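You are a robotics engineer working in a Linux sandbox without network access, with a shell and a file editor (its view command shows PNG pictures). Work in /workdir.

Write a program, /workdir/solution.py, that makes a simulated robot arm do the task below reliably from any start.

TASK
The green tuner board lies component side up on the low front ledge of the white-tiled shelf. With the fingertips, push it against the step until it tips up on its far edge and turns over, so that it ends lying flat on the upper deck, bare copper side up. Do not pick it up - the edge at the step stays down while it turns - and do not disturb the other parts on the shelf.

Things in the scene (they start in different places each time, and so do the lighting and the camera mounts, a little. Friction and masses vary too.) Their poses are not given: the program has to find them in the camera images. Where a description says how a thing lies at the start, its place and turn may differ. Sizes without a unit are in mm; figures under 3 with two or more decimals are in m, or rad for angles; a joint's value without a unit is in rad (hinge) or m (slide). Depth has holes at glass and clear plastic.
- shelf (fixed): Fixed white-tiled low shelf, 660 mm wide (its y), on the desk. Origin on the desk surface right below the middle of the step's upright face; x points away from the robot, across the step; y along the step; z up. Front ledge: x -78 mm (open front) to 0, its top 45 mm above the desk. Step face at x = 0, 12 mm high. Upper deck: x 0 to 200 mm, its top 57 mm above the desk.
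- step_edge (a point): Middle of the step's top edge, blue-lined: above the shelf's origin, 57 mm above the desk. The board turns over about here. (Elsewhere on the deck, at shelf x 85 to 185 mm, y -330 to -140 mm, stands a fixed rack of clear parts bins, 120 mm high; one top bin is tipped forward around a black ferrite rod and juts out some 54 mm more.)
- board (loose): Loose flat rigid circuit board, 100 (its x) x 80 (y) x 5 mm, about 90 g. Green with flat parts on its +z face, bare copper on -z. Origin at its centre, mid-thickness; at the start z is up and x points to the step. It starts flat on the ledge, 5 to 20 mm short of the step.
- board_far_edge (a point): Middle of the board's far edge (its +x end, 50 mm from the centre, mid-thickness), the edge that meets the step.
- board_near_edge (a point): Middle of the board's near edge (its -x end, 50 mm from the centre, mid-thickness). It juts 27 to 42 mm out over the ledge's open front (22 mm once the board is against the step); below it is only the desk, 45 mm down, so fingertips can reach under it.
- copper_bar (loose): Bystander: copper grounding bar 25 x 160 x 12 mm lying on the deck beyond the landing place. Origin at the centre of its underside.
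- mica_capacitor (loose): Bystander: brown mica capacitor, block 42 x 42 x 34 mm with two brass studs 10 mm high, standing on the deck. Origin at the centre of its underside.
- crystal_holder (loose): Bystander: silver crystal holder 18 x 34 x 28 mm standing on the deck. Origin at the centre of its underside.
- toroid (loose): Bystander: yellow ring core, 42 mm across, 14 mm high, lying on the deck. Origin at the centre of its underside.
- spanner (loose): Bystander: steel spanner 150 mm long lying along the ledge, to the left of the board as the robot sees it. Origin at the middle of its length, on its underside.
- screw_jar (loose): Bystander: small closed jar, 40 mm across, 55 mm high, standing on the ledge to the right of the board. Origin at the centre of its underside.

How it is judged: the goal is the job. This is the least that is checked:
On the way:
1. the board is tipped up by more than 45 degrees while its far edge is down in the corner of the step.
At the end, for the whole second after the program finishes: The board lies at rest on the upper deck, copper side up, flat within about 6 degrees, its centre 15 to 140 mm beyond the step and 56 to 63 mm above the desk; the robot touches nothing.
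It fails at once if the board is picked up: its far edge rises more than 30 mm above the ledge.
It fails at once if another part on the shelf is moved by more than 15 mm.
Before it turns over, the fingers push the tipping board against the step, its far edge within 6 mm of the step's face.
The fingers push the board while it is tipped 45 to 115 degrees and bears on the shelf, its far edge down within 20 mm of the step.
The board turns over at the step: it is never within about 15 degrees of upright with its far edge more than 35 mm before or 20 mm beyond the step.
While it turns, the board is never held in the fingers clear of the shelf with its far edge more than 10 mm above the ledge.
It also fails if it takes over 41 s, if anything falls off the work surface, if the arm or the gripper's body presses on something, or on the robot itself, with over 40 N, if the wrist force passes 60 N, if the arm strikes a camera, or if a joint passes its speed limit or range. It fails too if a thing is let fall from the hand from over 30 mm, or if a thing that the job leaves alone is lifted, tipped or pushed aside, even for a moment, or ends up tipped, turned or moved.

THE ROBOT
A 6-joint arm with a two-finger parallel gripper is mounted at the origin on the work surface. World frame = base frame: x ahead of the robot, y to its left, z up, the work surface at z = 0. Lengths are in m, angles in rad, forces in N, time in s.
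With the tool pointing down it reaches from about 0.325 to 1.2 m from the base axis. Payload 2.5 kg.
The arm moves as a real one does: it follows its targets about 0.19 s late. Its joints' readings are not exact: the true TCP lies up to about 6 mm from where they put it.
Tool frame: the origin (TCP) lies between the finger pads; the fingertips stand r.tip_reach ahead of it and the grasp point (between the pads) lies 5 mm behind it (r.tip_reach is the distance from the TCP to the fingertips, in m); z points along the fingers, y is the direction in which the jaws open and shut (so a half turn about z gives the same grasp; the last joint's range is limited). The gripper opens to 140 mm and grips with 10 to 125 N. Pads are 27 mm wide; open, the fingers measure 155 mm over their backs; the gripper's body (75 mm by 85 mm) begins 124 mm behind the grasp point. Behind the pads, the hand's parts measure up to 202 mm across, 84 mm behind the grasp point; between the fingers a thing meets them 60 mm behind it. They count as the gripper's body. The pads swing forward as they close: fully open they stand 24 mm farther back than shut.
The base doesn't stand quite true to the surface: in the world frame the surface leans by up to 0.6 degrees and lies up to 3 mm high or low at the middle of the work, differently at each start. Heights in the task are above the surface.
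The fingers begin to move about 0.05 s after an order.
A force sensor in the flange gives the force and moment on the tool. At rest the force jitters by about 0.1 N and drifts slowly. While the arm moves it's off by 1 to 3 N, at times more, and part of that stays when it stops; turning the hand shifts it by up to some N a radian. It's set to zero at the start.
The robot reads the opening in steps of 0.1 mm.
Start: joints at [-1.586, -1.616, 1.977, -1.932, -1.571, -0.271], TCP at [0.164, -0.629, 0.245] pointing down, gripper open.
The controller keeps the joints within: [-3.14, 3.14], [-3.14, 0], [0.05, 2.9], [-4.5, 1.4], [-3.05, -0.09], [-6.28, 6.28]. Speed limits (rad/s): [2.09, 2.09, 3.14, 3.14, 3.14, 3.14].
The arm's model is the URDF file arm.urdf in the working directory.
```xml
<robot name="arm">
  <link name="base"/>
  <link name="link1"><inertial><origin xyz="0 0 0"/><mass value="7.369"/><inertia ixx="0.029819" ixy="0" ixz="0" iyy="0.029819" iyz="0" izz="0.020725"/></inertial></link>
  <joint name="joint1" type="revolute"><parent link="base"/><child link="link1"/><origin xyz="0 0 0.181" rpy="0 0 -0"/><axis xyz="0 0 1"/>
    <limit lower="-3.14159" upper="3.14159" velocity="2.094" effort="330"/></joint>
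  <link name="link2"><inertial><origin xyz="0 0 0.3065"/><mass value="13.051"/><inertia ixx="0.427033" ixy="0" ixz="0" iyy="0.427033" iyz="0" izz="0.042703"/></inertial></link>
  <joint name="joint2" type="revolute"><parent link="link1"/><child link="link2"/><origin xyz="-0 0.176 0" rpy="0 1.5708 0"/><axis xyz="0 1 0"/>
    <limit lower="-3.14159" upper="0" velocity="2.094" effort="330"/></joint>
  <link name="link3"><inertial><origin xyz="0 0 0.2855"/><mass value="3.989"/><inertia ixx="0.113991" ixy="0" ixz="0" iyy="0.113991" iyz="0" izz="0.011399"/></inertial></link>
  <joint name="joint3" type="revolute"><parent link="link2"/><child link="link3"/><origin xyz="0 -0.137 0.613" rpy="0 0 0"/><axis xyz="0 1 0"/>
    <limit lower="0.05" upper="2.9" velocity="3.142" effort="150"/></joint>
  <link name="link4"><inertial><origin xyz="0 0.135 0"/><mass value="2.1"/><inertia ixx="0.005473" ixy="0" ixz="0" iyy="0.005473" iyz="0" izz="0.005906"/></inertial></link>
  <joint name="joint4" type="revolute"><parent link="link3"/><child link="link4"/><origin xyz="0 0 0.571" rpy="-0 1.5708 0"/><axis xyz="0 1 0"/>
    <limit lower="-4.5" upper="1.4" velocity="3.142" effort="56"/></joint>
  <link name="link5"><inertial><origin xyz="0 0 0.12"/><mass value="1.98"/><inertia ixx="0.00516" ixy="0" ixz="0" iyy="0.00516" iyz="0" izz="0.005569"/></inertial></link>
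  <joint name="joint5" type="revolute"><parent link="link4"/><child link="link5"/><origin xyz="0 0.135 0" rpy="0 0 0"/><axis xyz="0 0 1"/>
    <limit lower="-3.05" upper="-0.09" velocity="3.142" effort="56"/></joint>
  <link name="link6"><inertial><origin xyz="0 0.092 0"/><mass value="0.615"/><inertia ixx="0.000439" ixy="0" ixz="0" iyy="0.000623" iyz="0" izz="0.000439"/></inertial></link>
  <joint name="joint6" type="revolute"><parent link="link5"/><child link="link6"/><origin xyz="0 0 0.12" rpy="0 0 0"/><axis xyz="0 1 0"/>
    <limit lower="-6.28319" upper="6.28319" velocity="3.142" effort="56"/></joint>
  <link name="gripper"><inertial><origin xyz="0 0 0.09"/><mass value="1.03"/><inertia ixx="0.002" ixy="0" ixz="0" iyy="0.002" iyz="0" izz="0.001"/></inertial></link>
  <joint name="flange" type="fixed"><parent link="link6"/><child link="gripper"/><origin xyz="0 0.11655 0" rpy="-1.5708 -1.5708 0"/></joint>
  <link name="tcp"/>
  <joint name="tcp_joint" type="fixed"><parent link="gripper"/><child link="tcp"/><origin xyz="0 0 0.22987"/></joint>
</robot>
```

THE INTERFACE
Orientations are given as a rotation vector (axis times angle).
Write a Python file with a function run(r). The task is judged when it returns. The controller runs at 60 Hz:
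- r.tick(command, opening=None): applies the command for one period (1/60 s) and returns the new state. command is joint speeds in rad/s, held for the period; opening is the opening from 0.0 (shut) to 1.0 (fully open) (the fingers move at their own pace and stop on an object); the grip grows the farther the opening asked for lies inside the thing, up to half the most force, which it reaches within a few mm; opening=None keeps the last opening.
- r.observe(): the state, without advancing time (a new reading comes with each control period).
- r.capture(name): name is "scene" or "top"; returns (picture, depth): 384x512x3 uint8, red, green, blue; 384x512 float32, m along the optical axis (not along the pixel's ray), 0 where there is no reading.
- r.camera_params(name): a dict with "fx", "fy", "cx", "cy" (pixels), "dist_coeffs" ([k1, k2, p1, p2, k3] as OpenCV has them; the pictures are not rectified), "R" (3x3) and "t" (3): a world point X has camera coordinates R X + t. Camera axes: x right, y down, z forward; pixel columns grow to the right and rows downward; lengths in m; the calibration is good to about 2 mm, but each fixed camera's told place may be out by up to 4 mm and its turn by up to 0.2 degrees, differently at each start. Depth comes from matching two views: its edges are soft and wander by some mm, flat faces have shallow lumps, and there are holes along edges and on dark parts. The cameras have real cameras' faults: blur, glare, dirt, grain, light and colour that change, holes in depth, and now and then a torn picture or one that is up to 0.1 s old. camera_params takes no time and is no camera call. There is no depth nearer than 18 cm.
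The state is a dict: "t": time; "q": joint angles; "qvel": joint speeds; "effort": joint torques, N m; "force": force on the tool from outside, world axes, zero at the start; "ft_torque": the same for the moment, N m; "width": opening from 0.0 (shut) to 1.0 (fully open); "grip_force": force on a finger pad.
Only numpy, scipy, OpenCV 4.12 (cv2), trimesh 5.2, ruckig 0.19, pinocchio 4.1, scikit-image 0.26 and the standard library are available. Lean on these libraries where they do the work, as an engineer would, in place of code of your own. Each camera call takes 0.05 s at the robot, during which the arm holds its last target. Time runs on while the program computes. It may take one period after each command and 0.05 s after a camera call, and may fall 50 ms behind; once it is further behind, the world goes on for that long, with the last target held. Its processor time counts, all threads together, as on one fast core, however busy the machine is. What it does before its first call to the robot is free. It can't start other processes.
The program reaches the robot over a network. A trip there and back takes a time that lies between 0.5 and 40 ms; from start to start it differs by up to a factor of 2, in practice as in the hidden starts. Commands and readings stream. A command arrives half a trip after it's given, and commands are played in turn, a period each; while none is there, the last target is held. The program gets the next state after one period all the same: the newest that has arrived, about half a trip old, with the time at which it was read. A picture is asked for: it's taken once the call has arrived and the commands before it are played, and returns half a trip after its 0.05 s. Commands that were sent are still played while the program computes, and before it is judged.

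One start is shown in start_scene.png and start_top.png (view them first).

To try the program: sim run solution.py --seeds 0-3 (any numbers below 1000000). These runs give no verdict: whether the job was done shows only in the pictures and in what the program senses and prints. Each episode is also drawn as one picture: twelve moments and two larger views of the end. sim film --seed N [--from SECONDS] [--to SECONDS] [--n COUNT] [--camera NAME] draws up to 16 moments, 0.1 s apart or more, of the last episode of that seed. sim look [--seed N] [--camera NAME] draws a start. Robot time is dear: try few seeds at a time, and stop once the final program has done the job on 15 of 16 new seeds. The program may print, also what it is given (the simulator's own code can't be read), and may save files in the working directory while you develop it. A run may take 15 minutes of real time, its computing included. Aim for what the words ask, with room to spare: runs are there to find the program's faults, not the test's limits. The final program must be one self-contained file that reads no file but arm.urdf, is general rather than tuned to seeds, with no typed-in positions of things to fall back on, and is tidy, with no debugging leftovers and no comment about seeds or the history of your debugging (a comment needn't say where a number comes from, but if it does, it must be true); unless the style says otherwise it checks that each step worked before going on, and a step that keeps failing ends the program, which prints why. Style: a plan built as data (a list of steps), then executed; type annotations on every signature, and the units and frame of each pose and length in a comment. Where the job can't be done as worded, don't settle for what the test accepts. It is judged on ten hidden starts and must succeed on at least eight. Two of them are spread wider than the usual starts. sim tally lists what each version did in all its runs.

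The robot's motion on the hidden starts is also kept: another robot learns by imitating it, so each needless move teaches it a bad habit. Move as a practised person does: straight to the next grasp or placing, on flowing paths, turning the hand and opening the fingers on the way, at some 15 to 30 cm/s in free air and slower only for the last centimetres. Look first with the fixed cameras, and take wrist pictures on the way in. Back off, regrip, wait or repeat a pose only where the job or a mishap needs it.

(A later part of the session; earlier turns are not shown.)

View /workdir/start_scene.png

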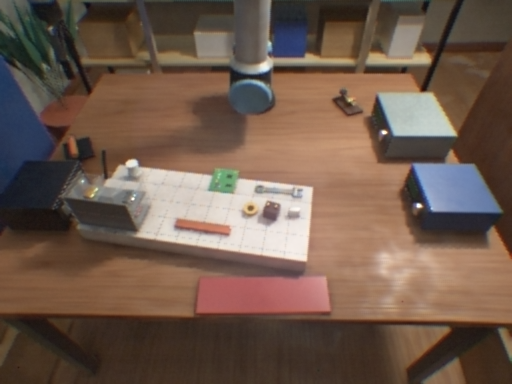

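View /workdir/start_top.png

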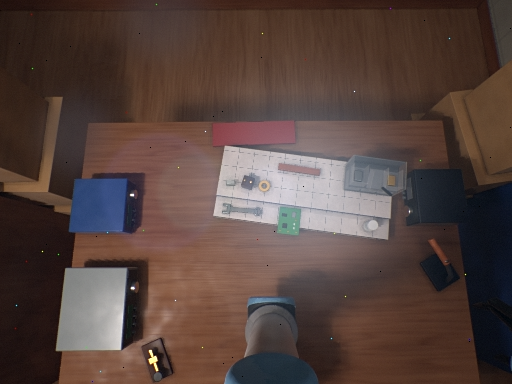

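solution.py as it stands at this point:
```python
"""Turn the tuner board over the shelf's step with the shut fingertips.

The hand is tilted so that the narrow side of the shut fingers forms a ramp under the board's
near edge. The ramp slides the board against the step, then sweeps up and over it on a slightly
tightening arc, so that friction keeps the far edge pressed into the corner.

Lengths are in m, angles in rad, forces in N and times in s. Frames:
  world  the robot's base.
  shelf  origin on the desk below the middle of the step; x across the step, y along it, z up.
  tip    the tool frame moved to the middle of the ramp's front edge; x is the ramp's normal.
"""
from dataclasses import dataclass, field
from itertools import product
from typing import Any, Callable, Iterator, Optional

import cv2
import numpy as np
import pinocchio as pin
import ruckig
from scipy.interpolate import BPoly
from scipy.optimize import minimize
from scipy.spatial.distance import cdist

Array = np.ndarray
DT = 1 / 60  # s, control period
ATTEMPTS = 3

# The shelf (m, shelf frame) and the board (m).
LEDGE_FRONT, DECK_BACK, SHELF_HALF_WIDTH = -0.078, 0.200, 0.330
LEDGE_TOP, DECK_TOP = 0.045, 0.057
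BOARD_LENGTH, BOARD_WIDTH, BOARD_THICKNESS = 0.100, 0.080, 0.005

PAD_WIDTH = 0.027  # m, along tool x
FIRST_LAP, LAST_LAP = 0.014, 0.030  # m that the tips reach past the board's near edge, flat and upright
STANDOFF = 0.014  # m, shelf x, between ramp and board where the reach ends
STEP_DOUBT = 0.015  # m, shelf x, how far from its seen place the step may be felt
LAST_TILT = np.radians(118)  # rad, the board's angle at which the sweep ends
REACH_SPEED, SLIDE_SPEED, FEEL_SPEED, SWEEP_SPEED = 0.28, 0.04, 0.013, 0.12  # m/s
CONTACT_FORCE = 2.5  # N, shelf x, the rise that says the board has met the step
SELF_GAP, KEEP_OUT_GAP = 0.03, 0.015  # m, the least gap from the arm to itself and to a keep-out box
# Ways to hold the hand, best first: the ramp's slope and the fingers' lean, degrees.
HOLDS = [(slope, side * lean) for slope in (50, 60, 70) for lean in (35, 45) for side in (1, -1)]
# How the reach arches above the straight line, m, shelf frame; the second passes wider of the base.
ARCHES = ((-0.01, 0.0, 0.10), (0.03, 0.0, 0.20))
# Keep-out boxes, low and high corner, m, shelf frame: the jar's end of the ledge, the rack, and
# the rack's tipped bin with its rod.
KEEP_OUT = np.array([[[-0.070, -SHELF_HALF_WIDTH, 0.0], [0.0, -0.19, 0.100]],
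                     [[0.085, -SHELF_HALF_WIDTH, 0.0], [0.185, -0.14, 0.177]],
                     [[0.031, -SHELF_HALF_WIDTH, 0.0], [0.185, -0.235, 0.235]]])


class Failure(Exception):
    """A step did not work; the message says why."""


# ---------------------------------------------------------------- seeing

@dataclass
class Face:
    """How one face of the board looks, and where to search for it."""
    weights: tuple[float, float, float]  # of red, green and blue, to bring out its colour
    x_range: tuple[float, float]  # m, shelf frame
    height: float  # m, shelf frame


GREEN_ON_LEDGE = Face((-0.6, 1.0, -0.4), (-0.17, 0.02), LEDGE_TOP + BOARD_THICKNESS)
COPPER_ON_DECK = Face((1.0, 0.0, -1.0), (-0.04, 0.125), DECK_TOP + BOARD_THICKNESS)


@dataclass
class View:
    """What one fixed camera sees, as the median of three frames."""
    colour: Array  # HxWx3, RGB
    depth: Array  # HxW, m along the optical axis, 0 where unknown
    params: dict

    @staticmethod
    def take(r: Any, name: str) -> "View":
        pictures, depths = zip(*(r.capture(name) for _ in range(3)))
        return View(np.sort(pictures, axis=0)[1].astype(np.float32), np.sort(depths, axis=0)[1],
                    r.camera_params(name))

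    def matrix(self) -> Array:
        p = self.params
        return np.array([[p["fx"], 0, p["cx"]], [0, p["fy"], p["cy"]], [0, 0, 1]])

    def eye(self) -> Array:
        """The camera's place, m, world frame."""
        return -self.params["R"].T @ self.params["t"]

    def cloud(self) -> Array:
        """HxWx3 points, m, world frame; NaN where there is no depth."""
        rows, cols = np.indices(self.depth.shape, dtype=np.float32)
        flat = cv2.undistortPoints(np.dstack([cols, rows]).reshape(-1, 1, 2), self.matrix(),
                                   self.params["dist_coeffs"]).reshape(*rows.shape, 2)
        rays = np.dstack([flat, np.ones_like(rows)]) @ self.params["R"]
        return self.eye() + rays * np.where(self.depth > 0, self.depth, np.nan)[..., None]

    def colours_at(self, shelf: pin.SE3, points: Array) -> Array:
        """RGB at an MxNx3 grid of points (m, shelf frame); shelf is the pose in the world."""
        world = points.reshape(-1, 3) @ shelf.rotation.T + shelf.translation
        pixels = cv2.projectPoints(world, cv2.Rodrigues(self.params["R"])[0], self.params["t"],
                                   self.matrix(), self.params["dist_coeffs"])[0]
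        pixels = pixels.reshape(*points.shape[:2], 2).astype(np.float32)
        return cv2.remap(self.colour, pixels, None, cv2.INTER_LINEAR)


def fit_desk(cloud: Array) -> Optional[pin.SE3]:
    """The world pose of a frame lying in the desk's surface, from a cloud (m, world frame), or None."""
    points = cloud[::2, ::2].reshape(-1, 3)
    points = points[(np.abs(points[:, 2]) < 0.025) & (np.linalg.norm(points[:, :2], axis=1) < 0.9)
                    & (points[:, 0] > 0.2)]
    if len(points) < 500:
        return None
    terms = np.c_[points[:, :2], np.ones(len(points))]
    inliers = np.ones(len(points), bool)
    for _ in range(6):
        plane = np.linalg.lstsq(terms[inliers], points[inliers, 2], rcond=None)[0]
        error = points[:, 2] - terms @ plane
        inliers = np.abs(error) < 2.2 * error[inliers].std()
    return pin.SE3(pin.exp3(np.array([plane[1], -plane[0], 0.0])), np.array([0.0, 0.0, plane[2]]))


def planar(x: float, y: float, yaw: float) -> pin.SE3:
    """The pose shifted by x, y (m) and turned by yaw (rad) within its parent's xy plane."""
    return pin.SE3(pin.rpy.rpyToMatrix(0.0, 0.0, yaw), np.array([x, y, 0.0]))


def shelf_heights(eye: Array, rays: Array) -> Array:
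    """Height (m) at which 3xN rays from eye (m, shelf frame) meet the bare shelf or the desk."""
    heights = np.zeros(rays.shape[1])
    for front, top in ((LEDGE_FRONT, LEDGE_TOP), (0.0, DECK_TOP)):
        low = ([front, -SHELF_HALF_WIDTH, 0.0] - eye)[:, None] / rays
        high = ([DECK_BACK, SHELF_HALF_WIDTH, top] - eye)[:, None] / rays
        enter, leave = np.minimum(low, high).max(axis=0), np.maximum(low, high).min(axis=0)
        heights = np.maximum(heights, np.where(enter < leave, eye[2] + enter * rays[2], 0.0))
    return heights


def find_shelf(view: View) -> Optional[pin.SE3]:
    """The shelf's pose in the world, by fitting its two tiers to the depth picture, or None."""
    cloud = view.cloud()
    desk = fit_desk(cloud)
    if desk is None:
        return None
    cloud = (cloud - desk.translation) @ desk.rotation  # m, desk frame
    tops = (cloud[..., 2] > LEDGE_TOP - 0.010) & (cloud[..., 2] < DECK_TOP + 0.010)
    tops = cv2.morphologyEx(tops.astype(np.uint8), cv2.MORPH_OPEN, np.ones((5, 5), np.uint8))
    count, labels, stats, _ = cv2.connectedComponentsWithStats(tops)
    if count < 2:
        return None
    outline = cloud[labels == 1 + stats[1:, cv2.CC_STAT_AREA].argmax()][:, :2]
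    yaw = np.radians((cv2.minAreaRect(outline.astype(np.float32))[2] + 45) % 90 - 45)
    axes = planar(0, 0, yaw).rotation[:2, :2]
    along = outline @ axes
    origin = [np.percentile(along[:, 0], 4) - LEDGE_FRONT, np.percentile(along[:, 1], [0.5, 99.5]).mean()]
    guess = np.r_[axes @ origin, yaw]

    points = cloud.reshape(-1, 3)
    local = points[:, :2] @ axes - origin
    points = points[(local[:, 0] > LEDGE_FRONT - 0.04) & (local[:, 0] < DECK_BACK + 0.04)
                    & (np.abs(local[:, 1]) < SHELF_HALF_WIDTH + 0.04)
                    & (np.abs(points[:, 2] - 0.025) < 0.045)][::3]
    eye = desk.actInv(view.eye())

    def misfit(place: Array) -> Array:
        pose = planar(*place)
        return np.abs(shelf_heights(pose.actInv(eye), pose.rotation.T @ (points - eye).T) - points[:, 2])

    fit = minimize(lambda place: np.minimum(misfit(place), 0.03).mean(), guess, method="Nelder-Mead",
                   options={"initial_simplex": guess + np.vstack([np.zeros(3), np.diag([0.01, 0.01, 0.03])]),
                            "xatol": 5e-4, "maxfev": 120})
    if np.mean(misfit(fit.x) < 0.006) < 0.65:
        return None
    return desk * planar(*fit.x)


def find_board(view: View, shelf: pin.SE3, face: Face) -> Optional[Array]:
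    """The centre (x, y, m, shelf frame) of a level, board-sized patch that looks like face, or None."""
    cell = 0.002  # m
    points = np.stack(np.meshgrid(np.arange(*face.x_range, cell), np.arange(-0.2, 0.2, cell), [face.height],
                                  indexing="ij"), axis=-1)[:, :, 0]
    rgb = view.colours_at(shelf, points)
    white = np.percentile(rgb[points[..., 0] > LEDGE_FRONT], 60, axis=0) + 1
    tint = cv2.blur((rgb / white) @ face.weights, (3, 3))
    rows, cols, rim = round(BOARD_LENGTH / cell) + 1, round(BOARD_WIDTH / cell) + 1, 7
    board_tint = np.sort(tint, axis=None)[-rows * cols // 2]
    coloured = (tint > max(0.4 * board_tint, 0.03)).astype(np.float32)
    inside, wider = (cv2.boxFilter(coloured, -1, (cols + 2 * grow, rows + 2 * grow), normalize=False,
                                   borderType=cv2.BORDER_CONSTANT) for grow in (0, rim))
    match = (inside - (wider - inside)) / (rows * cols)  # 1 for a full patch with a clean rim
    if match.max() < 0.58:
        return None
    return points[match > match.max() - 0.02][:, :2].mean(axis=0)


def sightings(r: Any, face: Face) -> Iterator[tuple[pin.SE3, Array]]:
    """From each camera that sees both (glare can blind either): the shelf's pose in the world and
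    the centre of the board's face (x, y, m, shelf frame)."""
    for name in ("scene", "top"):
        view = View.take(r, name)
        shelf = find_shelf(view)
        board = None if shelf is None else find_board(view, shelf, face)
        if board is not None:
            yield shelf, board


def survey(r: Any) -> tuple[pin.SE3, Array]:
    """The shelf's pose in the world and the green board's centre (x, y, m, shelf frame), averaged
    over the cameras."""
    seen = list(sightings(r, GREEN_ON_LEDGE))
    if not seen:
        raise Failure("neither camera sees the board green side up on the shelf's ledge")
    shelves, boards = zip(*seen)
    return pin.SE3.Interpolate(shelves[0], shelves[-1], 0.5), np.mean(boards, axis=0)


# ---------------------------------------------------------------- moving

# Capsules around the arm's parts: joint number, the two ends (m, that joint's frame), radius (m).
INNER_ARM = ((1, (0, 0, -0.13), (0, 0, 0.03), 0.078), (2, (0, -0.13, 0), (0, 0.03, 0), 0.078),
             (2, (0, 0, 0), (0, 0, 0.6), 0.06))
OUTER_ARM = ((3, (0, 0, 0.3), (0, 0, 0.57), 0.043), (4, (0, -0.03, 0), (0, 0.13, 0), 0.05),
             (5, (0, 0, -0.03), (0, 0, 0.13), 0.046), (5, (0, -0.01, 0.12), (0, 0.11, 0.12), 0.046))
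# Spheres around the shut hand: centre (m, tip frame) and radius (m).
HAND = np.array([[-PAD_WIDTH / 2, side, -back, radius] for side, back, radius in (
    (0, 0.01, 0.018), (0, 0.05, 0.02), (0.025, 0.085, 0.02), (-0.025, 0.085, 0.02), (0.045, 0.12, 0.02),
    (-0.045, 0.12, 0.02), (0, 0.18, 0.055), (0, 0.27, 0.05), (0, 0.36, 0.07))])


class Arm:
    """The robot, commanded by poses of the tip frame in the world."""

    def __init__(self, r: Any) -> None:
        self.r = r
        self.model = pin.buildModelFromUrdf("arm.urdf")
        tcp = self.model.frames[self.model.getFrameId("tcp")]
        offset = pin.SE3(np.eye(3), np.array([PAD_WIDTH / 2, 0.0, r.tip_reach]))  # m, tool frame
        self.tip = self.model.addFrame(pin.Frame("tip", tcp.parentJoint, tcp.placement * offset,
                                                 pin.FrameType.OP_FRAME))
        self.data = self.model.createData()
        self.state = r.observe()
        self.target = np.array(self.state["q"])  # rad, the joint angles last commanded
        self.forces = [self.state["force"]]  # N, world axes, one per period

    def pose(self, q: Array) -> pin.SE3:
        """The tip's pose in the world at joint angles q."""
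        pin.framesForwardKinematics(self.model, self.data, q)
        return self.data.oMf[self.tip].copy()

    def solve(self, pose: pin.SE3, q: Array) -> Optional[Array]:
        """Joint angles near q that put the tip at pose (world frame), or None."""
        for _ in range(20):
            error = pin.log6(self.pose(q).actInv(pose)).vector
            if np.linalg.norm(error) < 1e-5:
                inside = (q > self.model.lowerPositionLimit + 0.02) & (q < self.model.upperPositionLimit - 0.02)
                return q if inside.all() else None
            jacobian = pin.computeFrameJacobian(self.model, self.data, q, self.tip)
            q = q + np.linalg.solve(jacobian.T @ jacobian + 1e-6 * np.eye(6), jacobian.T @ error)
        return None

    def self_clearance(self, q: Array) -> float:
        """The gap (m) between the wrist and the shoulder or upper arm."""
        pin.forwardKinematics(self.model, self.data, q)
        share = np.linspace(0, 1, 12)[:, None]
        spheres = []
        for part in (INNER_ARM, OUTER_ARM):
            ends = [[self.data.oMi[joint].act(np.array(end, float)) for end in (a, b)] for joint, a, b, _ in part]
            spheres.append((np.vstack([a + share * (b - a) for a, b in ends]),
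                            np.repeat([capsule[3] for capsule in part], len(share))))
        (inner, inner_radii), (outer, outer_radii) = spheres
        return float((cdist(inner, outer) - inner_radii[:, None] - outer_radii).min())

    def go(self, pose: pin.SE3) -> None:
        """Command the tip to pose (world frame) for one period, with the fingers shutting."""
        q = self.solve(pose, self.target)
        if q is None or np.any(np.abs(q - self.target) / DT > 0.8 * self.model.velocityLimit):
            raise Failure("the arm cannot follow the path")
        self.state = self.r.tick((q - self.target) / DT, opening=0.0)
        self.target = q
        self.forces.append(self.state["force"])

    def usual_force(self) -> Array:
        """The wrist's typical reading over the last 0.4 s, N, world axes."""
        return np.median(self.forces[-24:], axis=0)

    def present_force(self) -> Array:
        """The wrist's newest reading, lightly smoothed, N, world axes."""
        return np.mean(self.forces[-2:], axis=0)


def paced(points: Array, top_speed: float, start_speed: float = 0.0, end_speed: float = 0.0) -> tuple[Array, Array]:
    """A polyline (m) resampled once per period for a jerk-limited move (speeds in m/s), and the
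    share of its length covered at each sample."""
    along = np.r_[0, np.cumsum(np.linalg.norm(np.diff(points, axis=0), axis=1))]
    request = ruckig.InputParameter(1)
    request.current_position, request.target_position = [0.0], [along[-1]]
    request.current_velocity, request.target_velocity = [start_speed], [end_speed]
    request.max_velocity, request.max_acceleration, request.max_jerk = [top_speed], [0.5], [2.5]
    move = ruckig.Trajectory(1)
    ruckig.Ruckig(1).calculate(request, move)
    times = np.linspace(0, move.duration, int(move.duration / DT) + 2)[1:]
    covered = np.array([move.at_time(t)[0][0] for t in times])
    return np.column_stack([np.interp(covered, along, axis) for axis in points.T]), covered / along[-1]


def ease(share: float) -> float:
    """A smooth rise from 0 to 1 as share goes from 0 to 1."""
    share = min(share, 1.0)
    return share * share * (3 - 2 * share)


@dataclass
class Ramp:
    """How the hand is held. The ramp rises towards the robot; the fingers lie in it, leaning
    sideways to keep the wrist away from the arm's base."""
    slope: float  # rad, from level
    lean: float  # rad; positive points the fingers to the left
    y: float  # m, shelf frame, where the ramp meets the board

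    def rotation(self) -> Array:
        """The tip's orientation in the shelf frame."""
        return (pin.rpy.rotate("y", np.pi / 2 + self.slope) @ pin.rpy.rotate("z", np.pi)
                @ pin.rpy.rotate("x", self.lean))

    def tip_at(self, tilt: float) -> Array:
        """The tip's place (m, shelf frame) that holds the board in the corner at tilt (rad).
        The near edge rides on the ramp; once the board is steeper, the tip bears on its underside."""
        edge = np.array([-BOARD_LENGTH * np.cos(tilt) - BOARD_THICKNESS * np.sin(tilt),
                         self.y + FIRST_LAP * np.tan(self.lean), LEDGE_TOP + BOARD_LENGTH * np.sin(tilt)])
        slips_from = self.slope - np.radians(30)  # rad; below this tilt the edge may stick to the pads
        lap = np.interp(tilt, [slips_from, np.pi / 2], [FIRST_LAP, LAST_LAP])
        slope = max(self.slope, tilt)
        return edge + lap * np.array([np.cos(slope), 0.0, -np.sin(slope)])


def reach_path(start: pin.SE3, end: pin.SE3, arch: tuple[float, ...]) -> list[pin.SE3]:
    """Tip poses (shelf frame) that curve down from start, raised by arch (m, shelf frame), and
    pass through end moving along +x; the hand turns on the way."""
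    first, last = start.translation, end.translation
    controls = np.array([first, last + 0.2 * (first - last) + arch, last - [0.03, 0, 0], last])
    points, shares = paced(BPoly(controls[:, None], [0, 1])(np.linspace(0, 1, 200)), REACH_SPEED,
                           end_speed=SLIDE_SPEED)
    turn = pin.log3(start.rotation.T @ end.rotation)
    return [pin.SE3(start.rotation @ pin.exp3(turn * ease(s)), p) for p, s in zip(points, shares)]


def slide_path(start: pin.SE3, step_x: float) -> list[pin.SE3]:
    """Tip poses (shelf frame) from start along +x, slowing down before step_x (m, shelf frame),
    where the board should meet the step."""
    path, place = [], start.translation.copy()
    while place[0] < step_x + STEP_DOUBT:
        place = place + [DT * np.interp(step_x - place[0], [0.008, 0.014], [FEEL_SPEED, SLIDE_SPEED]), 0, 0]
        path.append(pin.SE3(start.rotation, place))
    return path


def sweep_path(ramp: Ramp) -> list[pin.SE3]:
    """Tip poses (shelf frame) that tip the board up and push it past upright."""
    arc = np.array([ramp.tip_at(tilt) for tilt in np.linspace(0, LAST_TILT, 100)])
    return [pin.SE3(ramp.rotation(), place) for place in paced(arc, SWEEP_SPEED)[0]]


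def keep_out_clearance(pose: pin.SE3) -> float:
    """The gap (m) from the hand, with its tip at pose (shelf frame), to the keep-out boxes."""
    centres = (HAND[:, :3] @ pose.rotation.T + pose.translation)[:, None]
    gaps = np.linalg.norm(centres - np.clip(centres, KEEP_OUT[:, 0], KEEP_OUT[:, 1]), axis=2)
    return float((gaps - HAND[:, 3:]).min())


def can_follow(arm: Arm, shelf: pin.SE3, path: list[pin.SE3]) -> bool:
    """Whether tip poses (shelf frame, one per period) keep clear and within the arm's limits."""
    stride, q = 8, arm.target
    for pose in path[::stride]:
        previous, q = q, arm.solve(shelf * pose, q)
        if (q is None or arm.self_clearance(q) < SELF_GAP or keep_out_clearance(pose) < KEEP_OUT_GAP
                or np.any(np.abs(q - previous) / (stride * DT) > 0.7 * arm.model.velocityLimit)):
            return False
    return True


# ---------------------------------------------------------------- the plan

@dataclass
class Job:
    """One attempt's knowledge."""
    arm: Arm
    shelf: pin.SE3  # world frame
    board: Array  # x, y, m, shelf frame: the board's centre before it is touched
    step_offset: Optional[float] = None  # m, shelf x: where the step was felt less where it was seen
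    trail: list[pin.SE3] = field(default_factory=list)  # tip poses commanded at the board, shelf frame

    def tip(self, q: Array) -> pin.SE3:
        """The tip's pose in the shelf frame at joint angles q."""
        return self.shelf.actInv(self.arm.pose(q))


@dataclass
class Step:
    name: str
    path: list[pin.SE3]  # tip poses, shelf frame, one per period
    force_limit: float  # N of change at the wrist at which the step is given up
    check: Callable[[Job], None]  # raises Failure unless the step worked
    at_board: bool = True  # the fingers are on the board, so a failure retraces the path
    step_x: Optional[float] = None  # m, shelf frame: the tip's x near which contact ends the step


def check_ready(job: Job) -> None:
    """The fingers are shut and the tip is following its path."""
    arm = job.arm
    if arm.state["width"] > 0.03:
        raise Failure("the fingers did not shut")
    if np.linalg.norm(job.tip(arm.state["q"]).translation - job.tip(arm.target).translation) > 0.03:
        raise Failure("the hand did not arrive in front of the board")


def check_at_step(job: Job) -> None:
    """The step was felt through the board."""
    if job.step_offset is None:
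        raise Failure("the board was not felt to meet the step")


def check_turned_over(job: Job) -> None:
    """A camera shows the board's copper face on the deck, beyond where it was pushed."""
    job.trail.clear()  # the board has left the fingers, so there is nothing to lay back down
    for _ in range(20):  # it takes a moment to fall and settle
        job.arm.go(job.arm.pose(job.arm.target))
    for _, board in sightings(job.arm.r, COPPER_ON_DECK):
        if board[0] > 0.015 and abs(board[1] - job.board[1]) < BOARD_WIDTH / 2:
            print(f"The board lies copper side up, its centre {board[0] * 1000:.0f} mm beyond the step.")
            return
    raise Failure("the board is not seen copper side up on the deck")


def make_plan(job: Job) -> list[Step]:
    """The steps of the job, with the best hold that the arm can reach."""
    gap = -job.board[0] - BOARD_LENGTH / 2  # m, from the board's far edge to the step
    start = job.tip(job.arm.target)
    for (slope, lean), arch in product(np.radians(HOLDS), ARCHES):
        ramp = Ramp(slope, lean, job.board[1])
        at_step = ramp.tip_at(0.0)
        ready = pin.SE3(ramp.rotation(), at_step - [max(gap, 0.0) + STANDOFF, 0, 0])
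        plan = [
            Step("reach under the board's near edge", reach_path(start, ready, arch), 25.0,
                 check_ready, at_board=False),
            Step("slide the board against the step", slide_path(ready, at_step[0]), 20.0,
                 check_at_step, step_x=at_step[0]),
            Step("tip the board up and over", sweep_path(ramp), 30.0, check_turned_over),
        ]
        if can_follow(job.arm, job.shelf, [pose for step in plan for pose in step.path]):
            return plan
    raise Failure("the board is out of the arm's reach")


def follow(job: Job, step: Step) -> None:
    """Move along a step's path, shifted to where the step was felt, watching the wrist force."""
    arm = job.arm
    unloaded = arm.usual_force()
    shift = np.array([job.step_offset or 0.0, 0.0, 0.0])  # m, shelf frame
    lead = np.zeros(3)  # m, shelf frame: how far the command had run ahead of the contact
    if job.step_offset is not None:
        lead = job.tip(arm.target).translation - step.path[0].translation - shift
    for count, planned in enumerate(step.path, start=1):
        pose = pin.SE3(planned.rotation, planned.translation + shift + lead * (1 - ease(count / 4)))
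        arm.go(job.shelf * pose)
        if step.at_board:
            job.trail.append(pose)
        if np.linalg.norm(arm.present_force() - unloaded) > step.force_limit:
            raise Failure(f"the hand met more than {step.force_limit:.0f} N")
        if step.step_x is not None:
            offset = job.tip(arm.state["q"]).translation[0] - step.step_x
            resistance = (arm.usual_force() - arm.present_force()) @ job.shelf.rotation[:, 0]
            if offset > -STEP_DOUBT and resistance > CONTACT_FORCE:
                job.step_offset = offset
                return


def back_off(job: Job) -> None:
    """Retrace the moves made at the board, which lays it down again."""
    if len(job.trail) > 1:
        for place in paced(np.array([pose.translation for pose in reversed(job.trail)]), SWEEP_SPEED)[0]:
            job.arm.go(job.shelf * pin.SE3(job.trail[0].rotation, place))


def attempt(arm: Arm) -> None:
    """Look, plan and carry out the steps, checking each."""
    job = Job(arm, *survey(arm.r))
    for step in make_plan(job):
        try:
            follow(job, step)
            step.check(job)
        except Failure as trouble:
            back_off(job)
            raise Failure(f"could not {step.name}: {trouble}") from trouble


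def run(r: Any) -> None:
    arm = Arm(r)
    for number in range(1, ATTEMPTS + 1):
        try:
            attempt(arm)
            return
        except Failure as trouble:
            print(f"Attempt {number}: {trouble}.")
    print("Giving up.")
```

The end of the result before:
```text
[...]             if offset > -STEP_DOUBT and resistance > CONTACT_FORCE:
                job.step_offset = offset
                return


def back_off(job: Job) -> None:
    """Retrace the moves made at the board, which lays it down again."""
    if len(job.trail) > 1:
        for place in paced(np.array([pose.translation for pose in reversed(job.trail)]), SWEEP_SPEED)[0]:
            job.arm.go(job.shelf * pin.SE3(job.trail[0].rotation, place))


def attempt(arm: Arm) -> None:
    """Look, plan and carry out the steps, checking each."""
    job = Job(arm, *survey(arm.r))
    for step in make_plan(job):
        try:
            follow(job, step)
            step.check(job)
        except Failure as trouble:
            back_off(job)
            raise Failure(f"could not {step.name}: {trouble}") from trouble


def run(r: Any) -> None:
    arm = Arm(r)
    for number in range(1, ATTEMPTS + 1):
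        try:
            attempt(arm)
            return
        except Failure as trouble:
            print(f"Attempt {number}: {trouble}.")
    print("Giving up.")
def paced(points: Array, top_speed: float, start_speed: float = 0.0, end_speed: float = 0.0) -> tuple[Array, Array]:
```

```bash
cd /workdir; python3 - <<'E'
s=open('solution.py').read()
s=s.replace("top_speed: float, start_speed: float = 0.0, end_speed","top_speed: float, end_speed").replace("= [start_speed], [end_speed]","= [0.0], [end_speed]")
s=s.replace("for a jerk-limited move (speeds in m/s), and the\n    share","for a jerk-limited move from rest (speeds in m/s),\n    and the share")
s=s.replace('''class Step:
''','''class Step:
    """One move of the plan and the check that follows it."""
''').replace('''def run(r: Any) -> None:
''','''def run(r: Any) -> None:
    """Do the job, starting afresh after a failed step, or print why it could not be done."""
''').replace('''    def matrix(self) -> Array:
''','''    def matrix(self) -> Array:
        """The camera matrix, pixels."""
''').replace("[0.5], [2.5]\n","[0.5], [2.5]  # m/s, m/s², m/s³\n".replace("  # m/s, m/s², m/s³",""))
open('solution.py','w').write(s)
E
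sim run solution.py --seeds 100-107
```

```text
seed 100: ran (8.77 s, 0.18 s of it while the program computed)
  peaks (forces smoothed over 0.04 s; joint_speed as a share of its limit): {'wrist_N': 8.49, 'joint_speed': 0.54}
  printed:
    The board lies copper side up, its centre 22 mm beyond the step.
seed 101: ran (8.77 s, 0.05 s of it while the program computed)
  peaks (forces smoothed over 0.04 s; joint_speed as a share of its limit): {'wrist_N': 11.5, 'joint_speed': 0.32}
  printed:
    The board lies copper side up, its centre 32 mm beyond the step.
seed 102: ran (9.17 s, 0.2 s of it while the program computed)
  peaks (forces smoothed over 0.04 s; joint_speed as a share of its limit): {'wrist_N': 9.77, 'joint_speed': 0.62}
  printed:
    The board lies copper side up, its centre 31 mm beyond the step.
seed 103: ran (8.07 s, 0.18 s of it while the program computed)
  peaks (forces smoothed over 0.04 s; joint_speed as a share of its limit): {'wrist_N': 13.59, 'joint_speed': 0.5}
  printed:
    The board lies copper side up, its centre 31 mm beyond the step.
seed 104: ran (9.39 s, 0.18 s of it while the program computed)
  peaks (forces smoothed over 0.04 s; joint_speed as a share of its limit): {'wrist_N': 9.03, 'joint_speed': 0.62}
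  printed:
    The board lies copper side up, its centre 31 mm beyond the step.
seed 105: ran (8.9 s, 0.13 s of it while the program computed)
  peaks (forces smoothed over 0.04 s; joint_speed as a share of its limit): {'wrist_N': 13.66, 'joint_speed': 0.33}
  printed:
    The board lies copper side up, its centre 31 mm beyond the step.
seed 106: ran (8.0 s, 0.18 s of it while the program computed)
  peaks (forces smoothed over 0.04 s; joint_speed as a share of its limit): {'wrist_N': 15.5, 'joint_speed': 0.4}
  printed:
    The board lies copper side up, its centre 27 mm beyond the step.
seed 107: ran (8.14 s, 0.06 s of it while the program computed)
  peaks (forces smoothed over 0.04 s; joint_speed as a share of its limit): {'wrist_N': 15.52, 'joint_speed': 0.44}
  printed:
    The board lies copper side up, its centre 29 mm beyond the step.
seed 100 drawn, picture: /workdir/pics/film_30_100.png
seed 101 drawn, picture: /workdir/pics/film_30_101.png
seed 102 drawn, picture: /workdir/pics/film_30_102.png
seed 103 drawn, picture: /workdir/pics/film_30_103.png
seed 104 drawn, picture: /workdir/pics/film_30_104.png
seed 105 drawn, picture: /workdir/pics/film_30_105.png
seed 106 drawn, picture: /workdir/pics/film_30_106.png
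seed 107 drawn, picture: /workdir/pics/film_30_107.png
8 run
```

```bash
cd /workdir; cat > mont.py <<'E'
import cv2,glob,sys,numpy as np
T=[]
for s in range(int(sys.argv[1]),int(sys.argv[1])+8):
    im=cv2.imread(sorted(glob.glob(f'pics/film_*_{s}.png'))[-1])
    a=cv2.resize(im[60:190,20:220],(400,260),interpolation=cv2.INTER_CUBIC);b=im[795:1055,640:1040]
    t=np.hstack([a,b]);cv2.putText(t,str(s),(5,20),0,.7,(0,255,255),2);T.append(t)
cv2.imwrite('v0.png',np.vstack([np.hstack(T[i:i+2]) for i in range(0,8,2)]))
E
python3 mont.py 100
```

View /workdir/v0.png

View /workdir/pics/film_30_100.png

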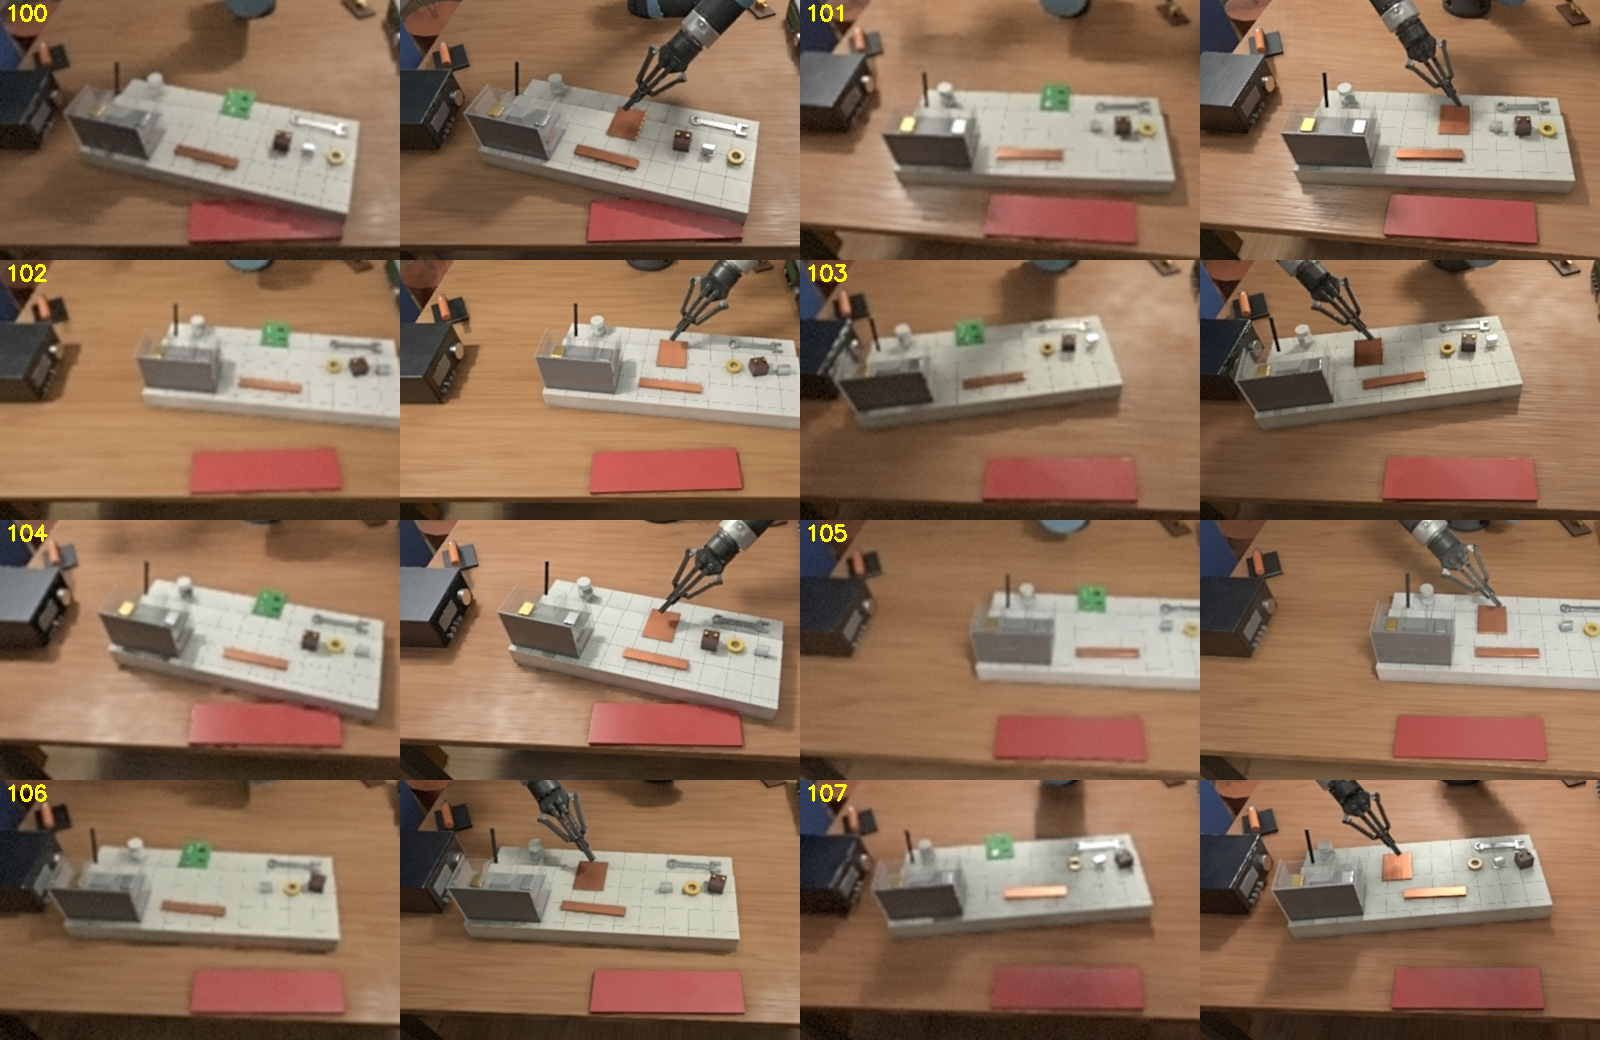

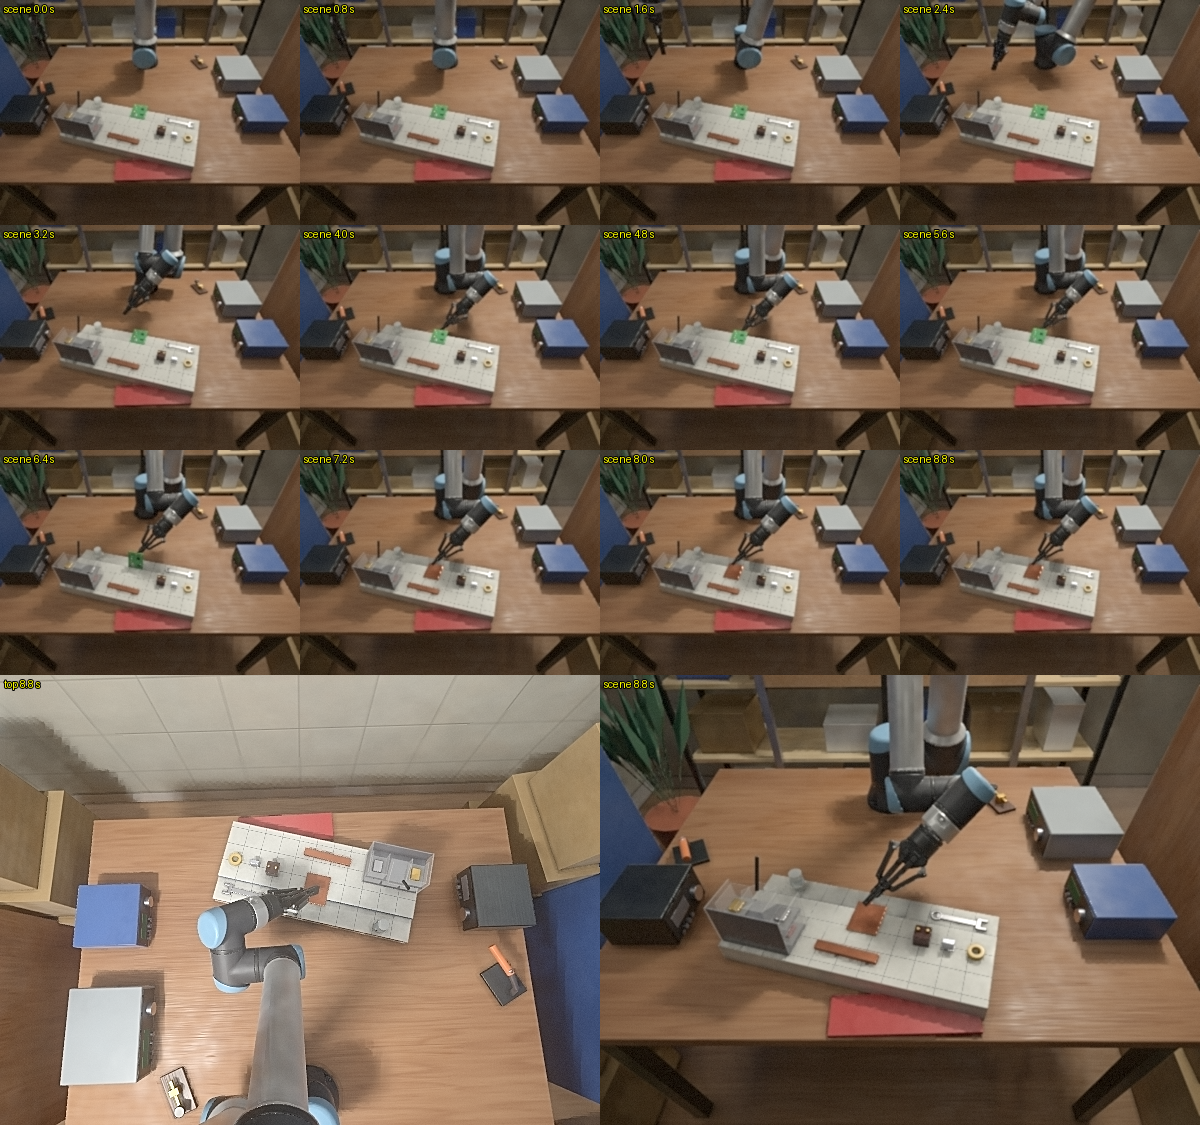

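```bash
cd /workdir; cat > m2d.py <<'E'
import numpy as np, itertools
# board centre (x,z above ledge), phi = lean past upright; finger is a point moving along +x at height h
cases=list(itertools.product((.15,.25,.4,.6),((.05,.07),(.12,.07),(.2,.07),(.3,.07),(.12,.05),(.2,.05))))
mu=np.array([c[0] for c in cases]);vf=np.array([c[1][0] for c in cases]);h=np.array([c[1][1] for c in cases])
n=len(cases);m=.09;I=m*(.1**2+.005**2)/12;dt=2e-5;k=2e4;c=25
p=np.tile([-.0025,.05],(n,1));v=np.zeros((n,2));ph=np.zeros(n);w=np.zeros(n);fx=np.full(n,-.005)
def hit(pt,nrm,pen,muu,vo=0):
    global F,T
    r=pt-p;vel=v+w[:,None]*np.c_[r[:,1],-r[:,0]]-vo;t=np.c_[nrm[:,1],-nrm[:,0]]
    N=np.where(pen>0,np.maximum(0,k*pen-c*(vel*nrm).sum(1)),0);f=N[:,None]*nrm-(np.clip(300*(vel*t).sum(1),-muu*N,muu*N))[:,None]*t
    F+=f;T+=r[:,1]*f[:,0]-r[:,0]*f[:,1]
up=np.tile([0,1.],(n,1))
for i in range(int(.9/dt)):
    a=np.c_[np.sin(ph),np.cos(ph)];b=np.c_[np.cos(ph),-np.sin(ph)];F=np.tile([0,-m*9.81],(n,1));T=np.zeros(n)
    for s in(1,-1):q=p-.05*a+s*.0025*b;hit(q,up,-q[:,1],mu)
    q=p+.05*a+.0025*b;hit(q,up,.012-q[:,1],mu)
    e=np.tile([0,.012],(n,1));hit(e,-b,.0025-((e-p)*b).sum(1),mu)
    fx=np.minimum(fx+vf*dt,.4*h);f=np.c_[fx,h];hit(f,b,((f-p)*b).sum(1)+.0025,1.,np.c_[vf*(fx<.4*h),0*vf])
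    v+=F/m*dt;w+=T/I*dt;p+=v*dt;ph+=w*dt
print('rows mu .15 .25 .4 .6; cols (v,h)',[c[1] for c in cases[:6]]);print((p[:,0]*1e3).reshape(4,6).round(1));print(np.degrees(ph).round().reshape(4,6))
E
python3 m2d.py
```

```text
rows mu .15 .25 .4 .6; cols (v,h) [(0.05, 0.07), (0.12, 0.07), (0.2, 0.07), (0.3, 0.07), (0.12, 0.05), (0.2, 0.05)]
[[27.5 28.9 29.2 31.8 29.3 33.4]
 [27.6 27.9 29.  31.  28.9 31.7]
 [28.3 28.6 29.6 31.5 29.5 32.2]
 [29.3 29.5 30.4 32.3 30.3 32.9]]
[[90. 90. 90. 90. 90. 90.]
 [90. 90. 90. 90. 90. 90.]
 [90. 90. 90. 90. 90. 90.]
 [90. 90. 90. 90. 90. 90.]]
```

```bash
cd /workdir; python3 -c "
import cv2,numpy as np
a=cv2.imread('pics/film_30_100.png')[845:935,275:365];b=cv2.imread('pics/film_30_104.png')[845:935,290:380]
cv2.imwrite('v0.png',cv2.resize(np.hstack([a,b]),None,fx=9,fy=9,interpolation=cv2.INTER_CUBIC))"; sim run solution.py --seeds 108-115; python3 - <<'E'
import subprocess,shutil
shutil.copy('/workdir/v0.png','/workdir/v1.png');subprocess.run(['python3','mont.py','108'],cwd='/workdir')
E
```

View /workdir/v1.png

View /workdir/v0.png

```text
seed 108: ran (8.81 s, 0.17 s of it while the program computed)
  peaks (forces smoothed over 0.04 s; joint_speed as a share of its limit): {'wrist_N': 11.38, 'joint_speed': 0.36}
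  printed:
    The board lies copper side up, its centre 28 mm beyond the step.
seed 109: ran (9.58 s, 0.24 s of it while the program computed)
  peaks (forces smoothed over 0.04 s; joint_speed as a share of its limit): {'wrist_N': 11.4, 'joint_speed': 0.68}
  printed:
    The board lies copper side up, its centre 30 mm beyond the step.
seed 110: ran (9.54 s, 0.16 s of it while the program computed)
  peaks (forces smoothed over 0.04 s; joint_speed as a share of its limit): {'wrist_N': 13.64, 'joint_speed': 0.33}
  printed:
    The board lies copper side up, its centre 29 mm beyond the step.
seed 111: ran (7.92 s, 0.1 s of it while the program computed)
  peaks (forces smoothed over 0.04 s; joint_speed as a share of its limit): {'wrist_N': 13.1, 'joint_speed': 0.51}
  printed:
    The board lies copper side up, its centre 29 mm beyond the step.
seed 112: ran (9.52 s, 0.12 s of it while the program computed)
  peaks (forces smoothed over 0.04 s; joint_speed as a share of its limit): {'wrist_N': 13.01, 'joint_speed': 0.64}
  printed:
    The board lies copper side up, its centre 31 mm beyond the step.
seed 113: ran (8.15 s, 0.05 s of it while the program computed)
  peaks (forces smoothed over 0.04 s; joint_speed as a share of its limit): {'wrist_N': 15.32, 'joint_speed': 0.43}
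  printed:
    The board lies copper side up, its centre 28 mm beyond the step.
seed 114: ran (8.37 s)
  peaks (forces smoothed over 0.04 s; joint_speed as a share of its limit): {'wrist_N': 13.28, 'joint_speed': 0.36}
  printed:
    The board lies copper side up, its centre 30 mm beyond the step.
seed 115: ran (8.77 s)
  peaks (forces smoothed over 0.04 s; joint_speed as a share of its limit): {'wrist_N': 12.79, 'joint_speed': 0.34}
  printed:
    The board lies copper side up, its centre 31 mm beyond the step.
seed 108 drawn, picture: /workdir/pics/film_38_108.png
seed 109 drawn, picture: /workdir/pics/film_38_109.png
seed 110 drawn, picture: /workdir/pics/film_38_110.png
seed 111 drawn, picture: /workdir/pics/film_38_111.png
seed 112 drawn, picture: /workdir/pics/film_38_112.png
seed 113 drawn, picture: /workdir/pics/film_38_113.png
seed 114 drawn, picture: /workdir/pics/film_38_114.png
seed 115 drawn, picture: /workdir/pics/film_38_115.png
8 run
```

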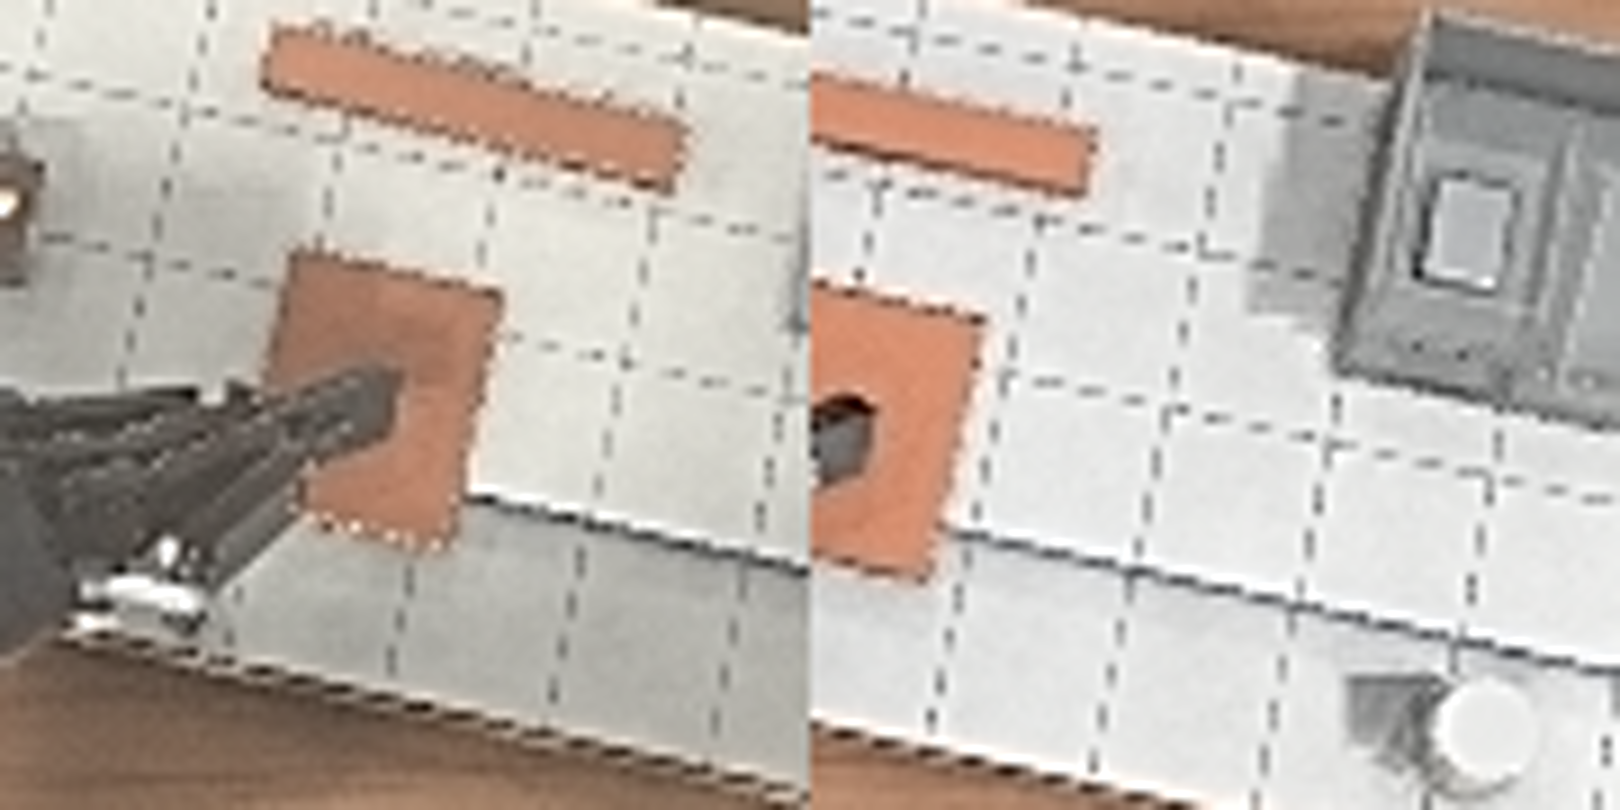

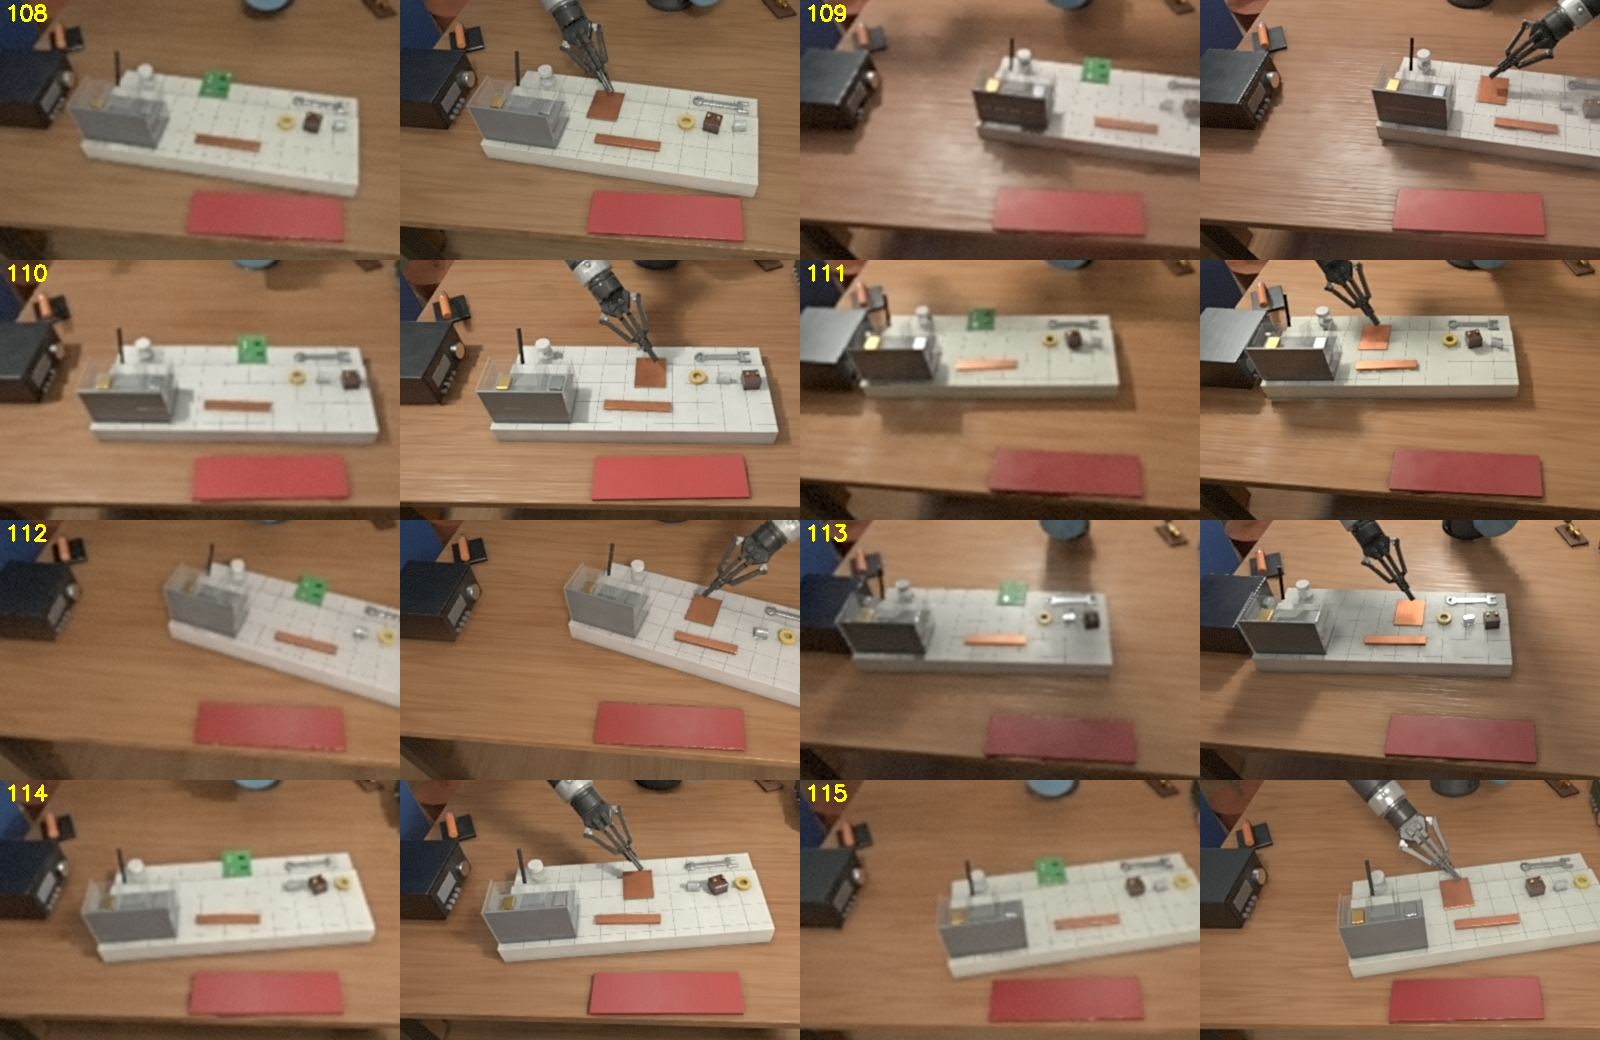

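```bash
cd /workdir; sim tally | tail -15; rm -rf data __pycache__ an.py chk.py dev.py ends.py exp.py feas*.py jar.py kin.py m2d.py mont.py plot.py probe.py t_*.py tp.py view.py v0.png v1.png; ls
```

```text
version 1, probe.py: 6 runs, on seeds 0-5; peak wrist force 0 N, highest fall 0 mm, largest shift of a thing to be left alone 0 mm
version 2, exp.py: 1 runs, on seeds 0; peak wrist force 1 N, highest fall 0 mm, largest shift of a thing to be left alone 0 mm
version 3, exp.py: 1 runs, on seeds 0; peak wrist force 18 N, highest fall 12 mm, largest shift of a thing to be left alone 0 mm
version 4, dev.py: 10 runs, on seeds 1-10; peak wrist force 18 N, highest fall 13 mm, largest shift of a thing to be left alone 0 mm
version 5, t_z7.py: 1 runs, on seeds 11; peak wrist force 9 N, highest fall 9 mm, largest shift of a thing to be left alone 0 mm
version 6, t_z-7.py: 1 runs, on seeds 12; peak wrist force 6 N, highest fall 12 mm, largest shift of a thing to be left alone 0 mm
version 7, t_abort.py: 1 runs, on seeds 13; peak wrist force 11 N, highest fall 13 mm, largest shift of a thing to be left alone 0 mm
version 8, t_pause.py: 1 runs, on seeds 0; peak wrist force 16 N, highest fall 12 mm, largest shift of a thing to be left alone 0 mm
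version 9, solution.py as it stands: 16 runs, on seeds 100-115; peak wrist force 16 N, highest fall 12 mm, largest shift of a thing to be left alone 0 mm
arm.urdf
pics
solution.py
start_scene.png
start_top.png
```

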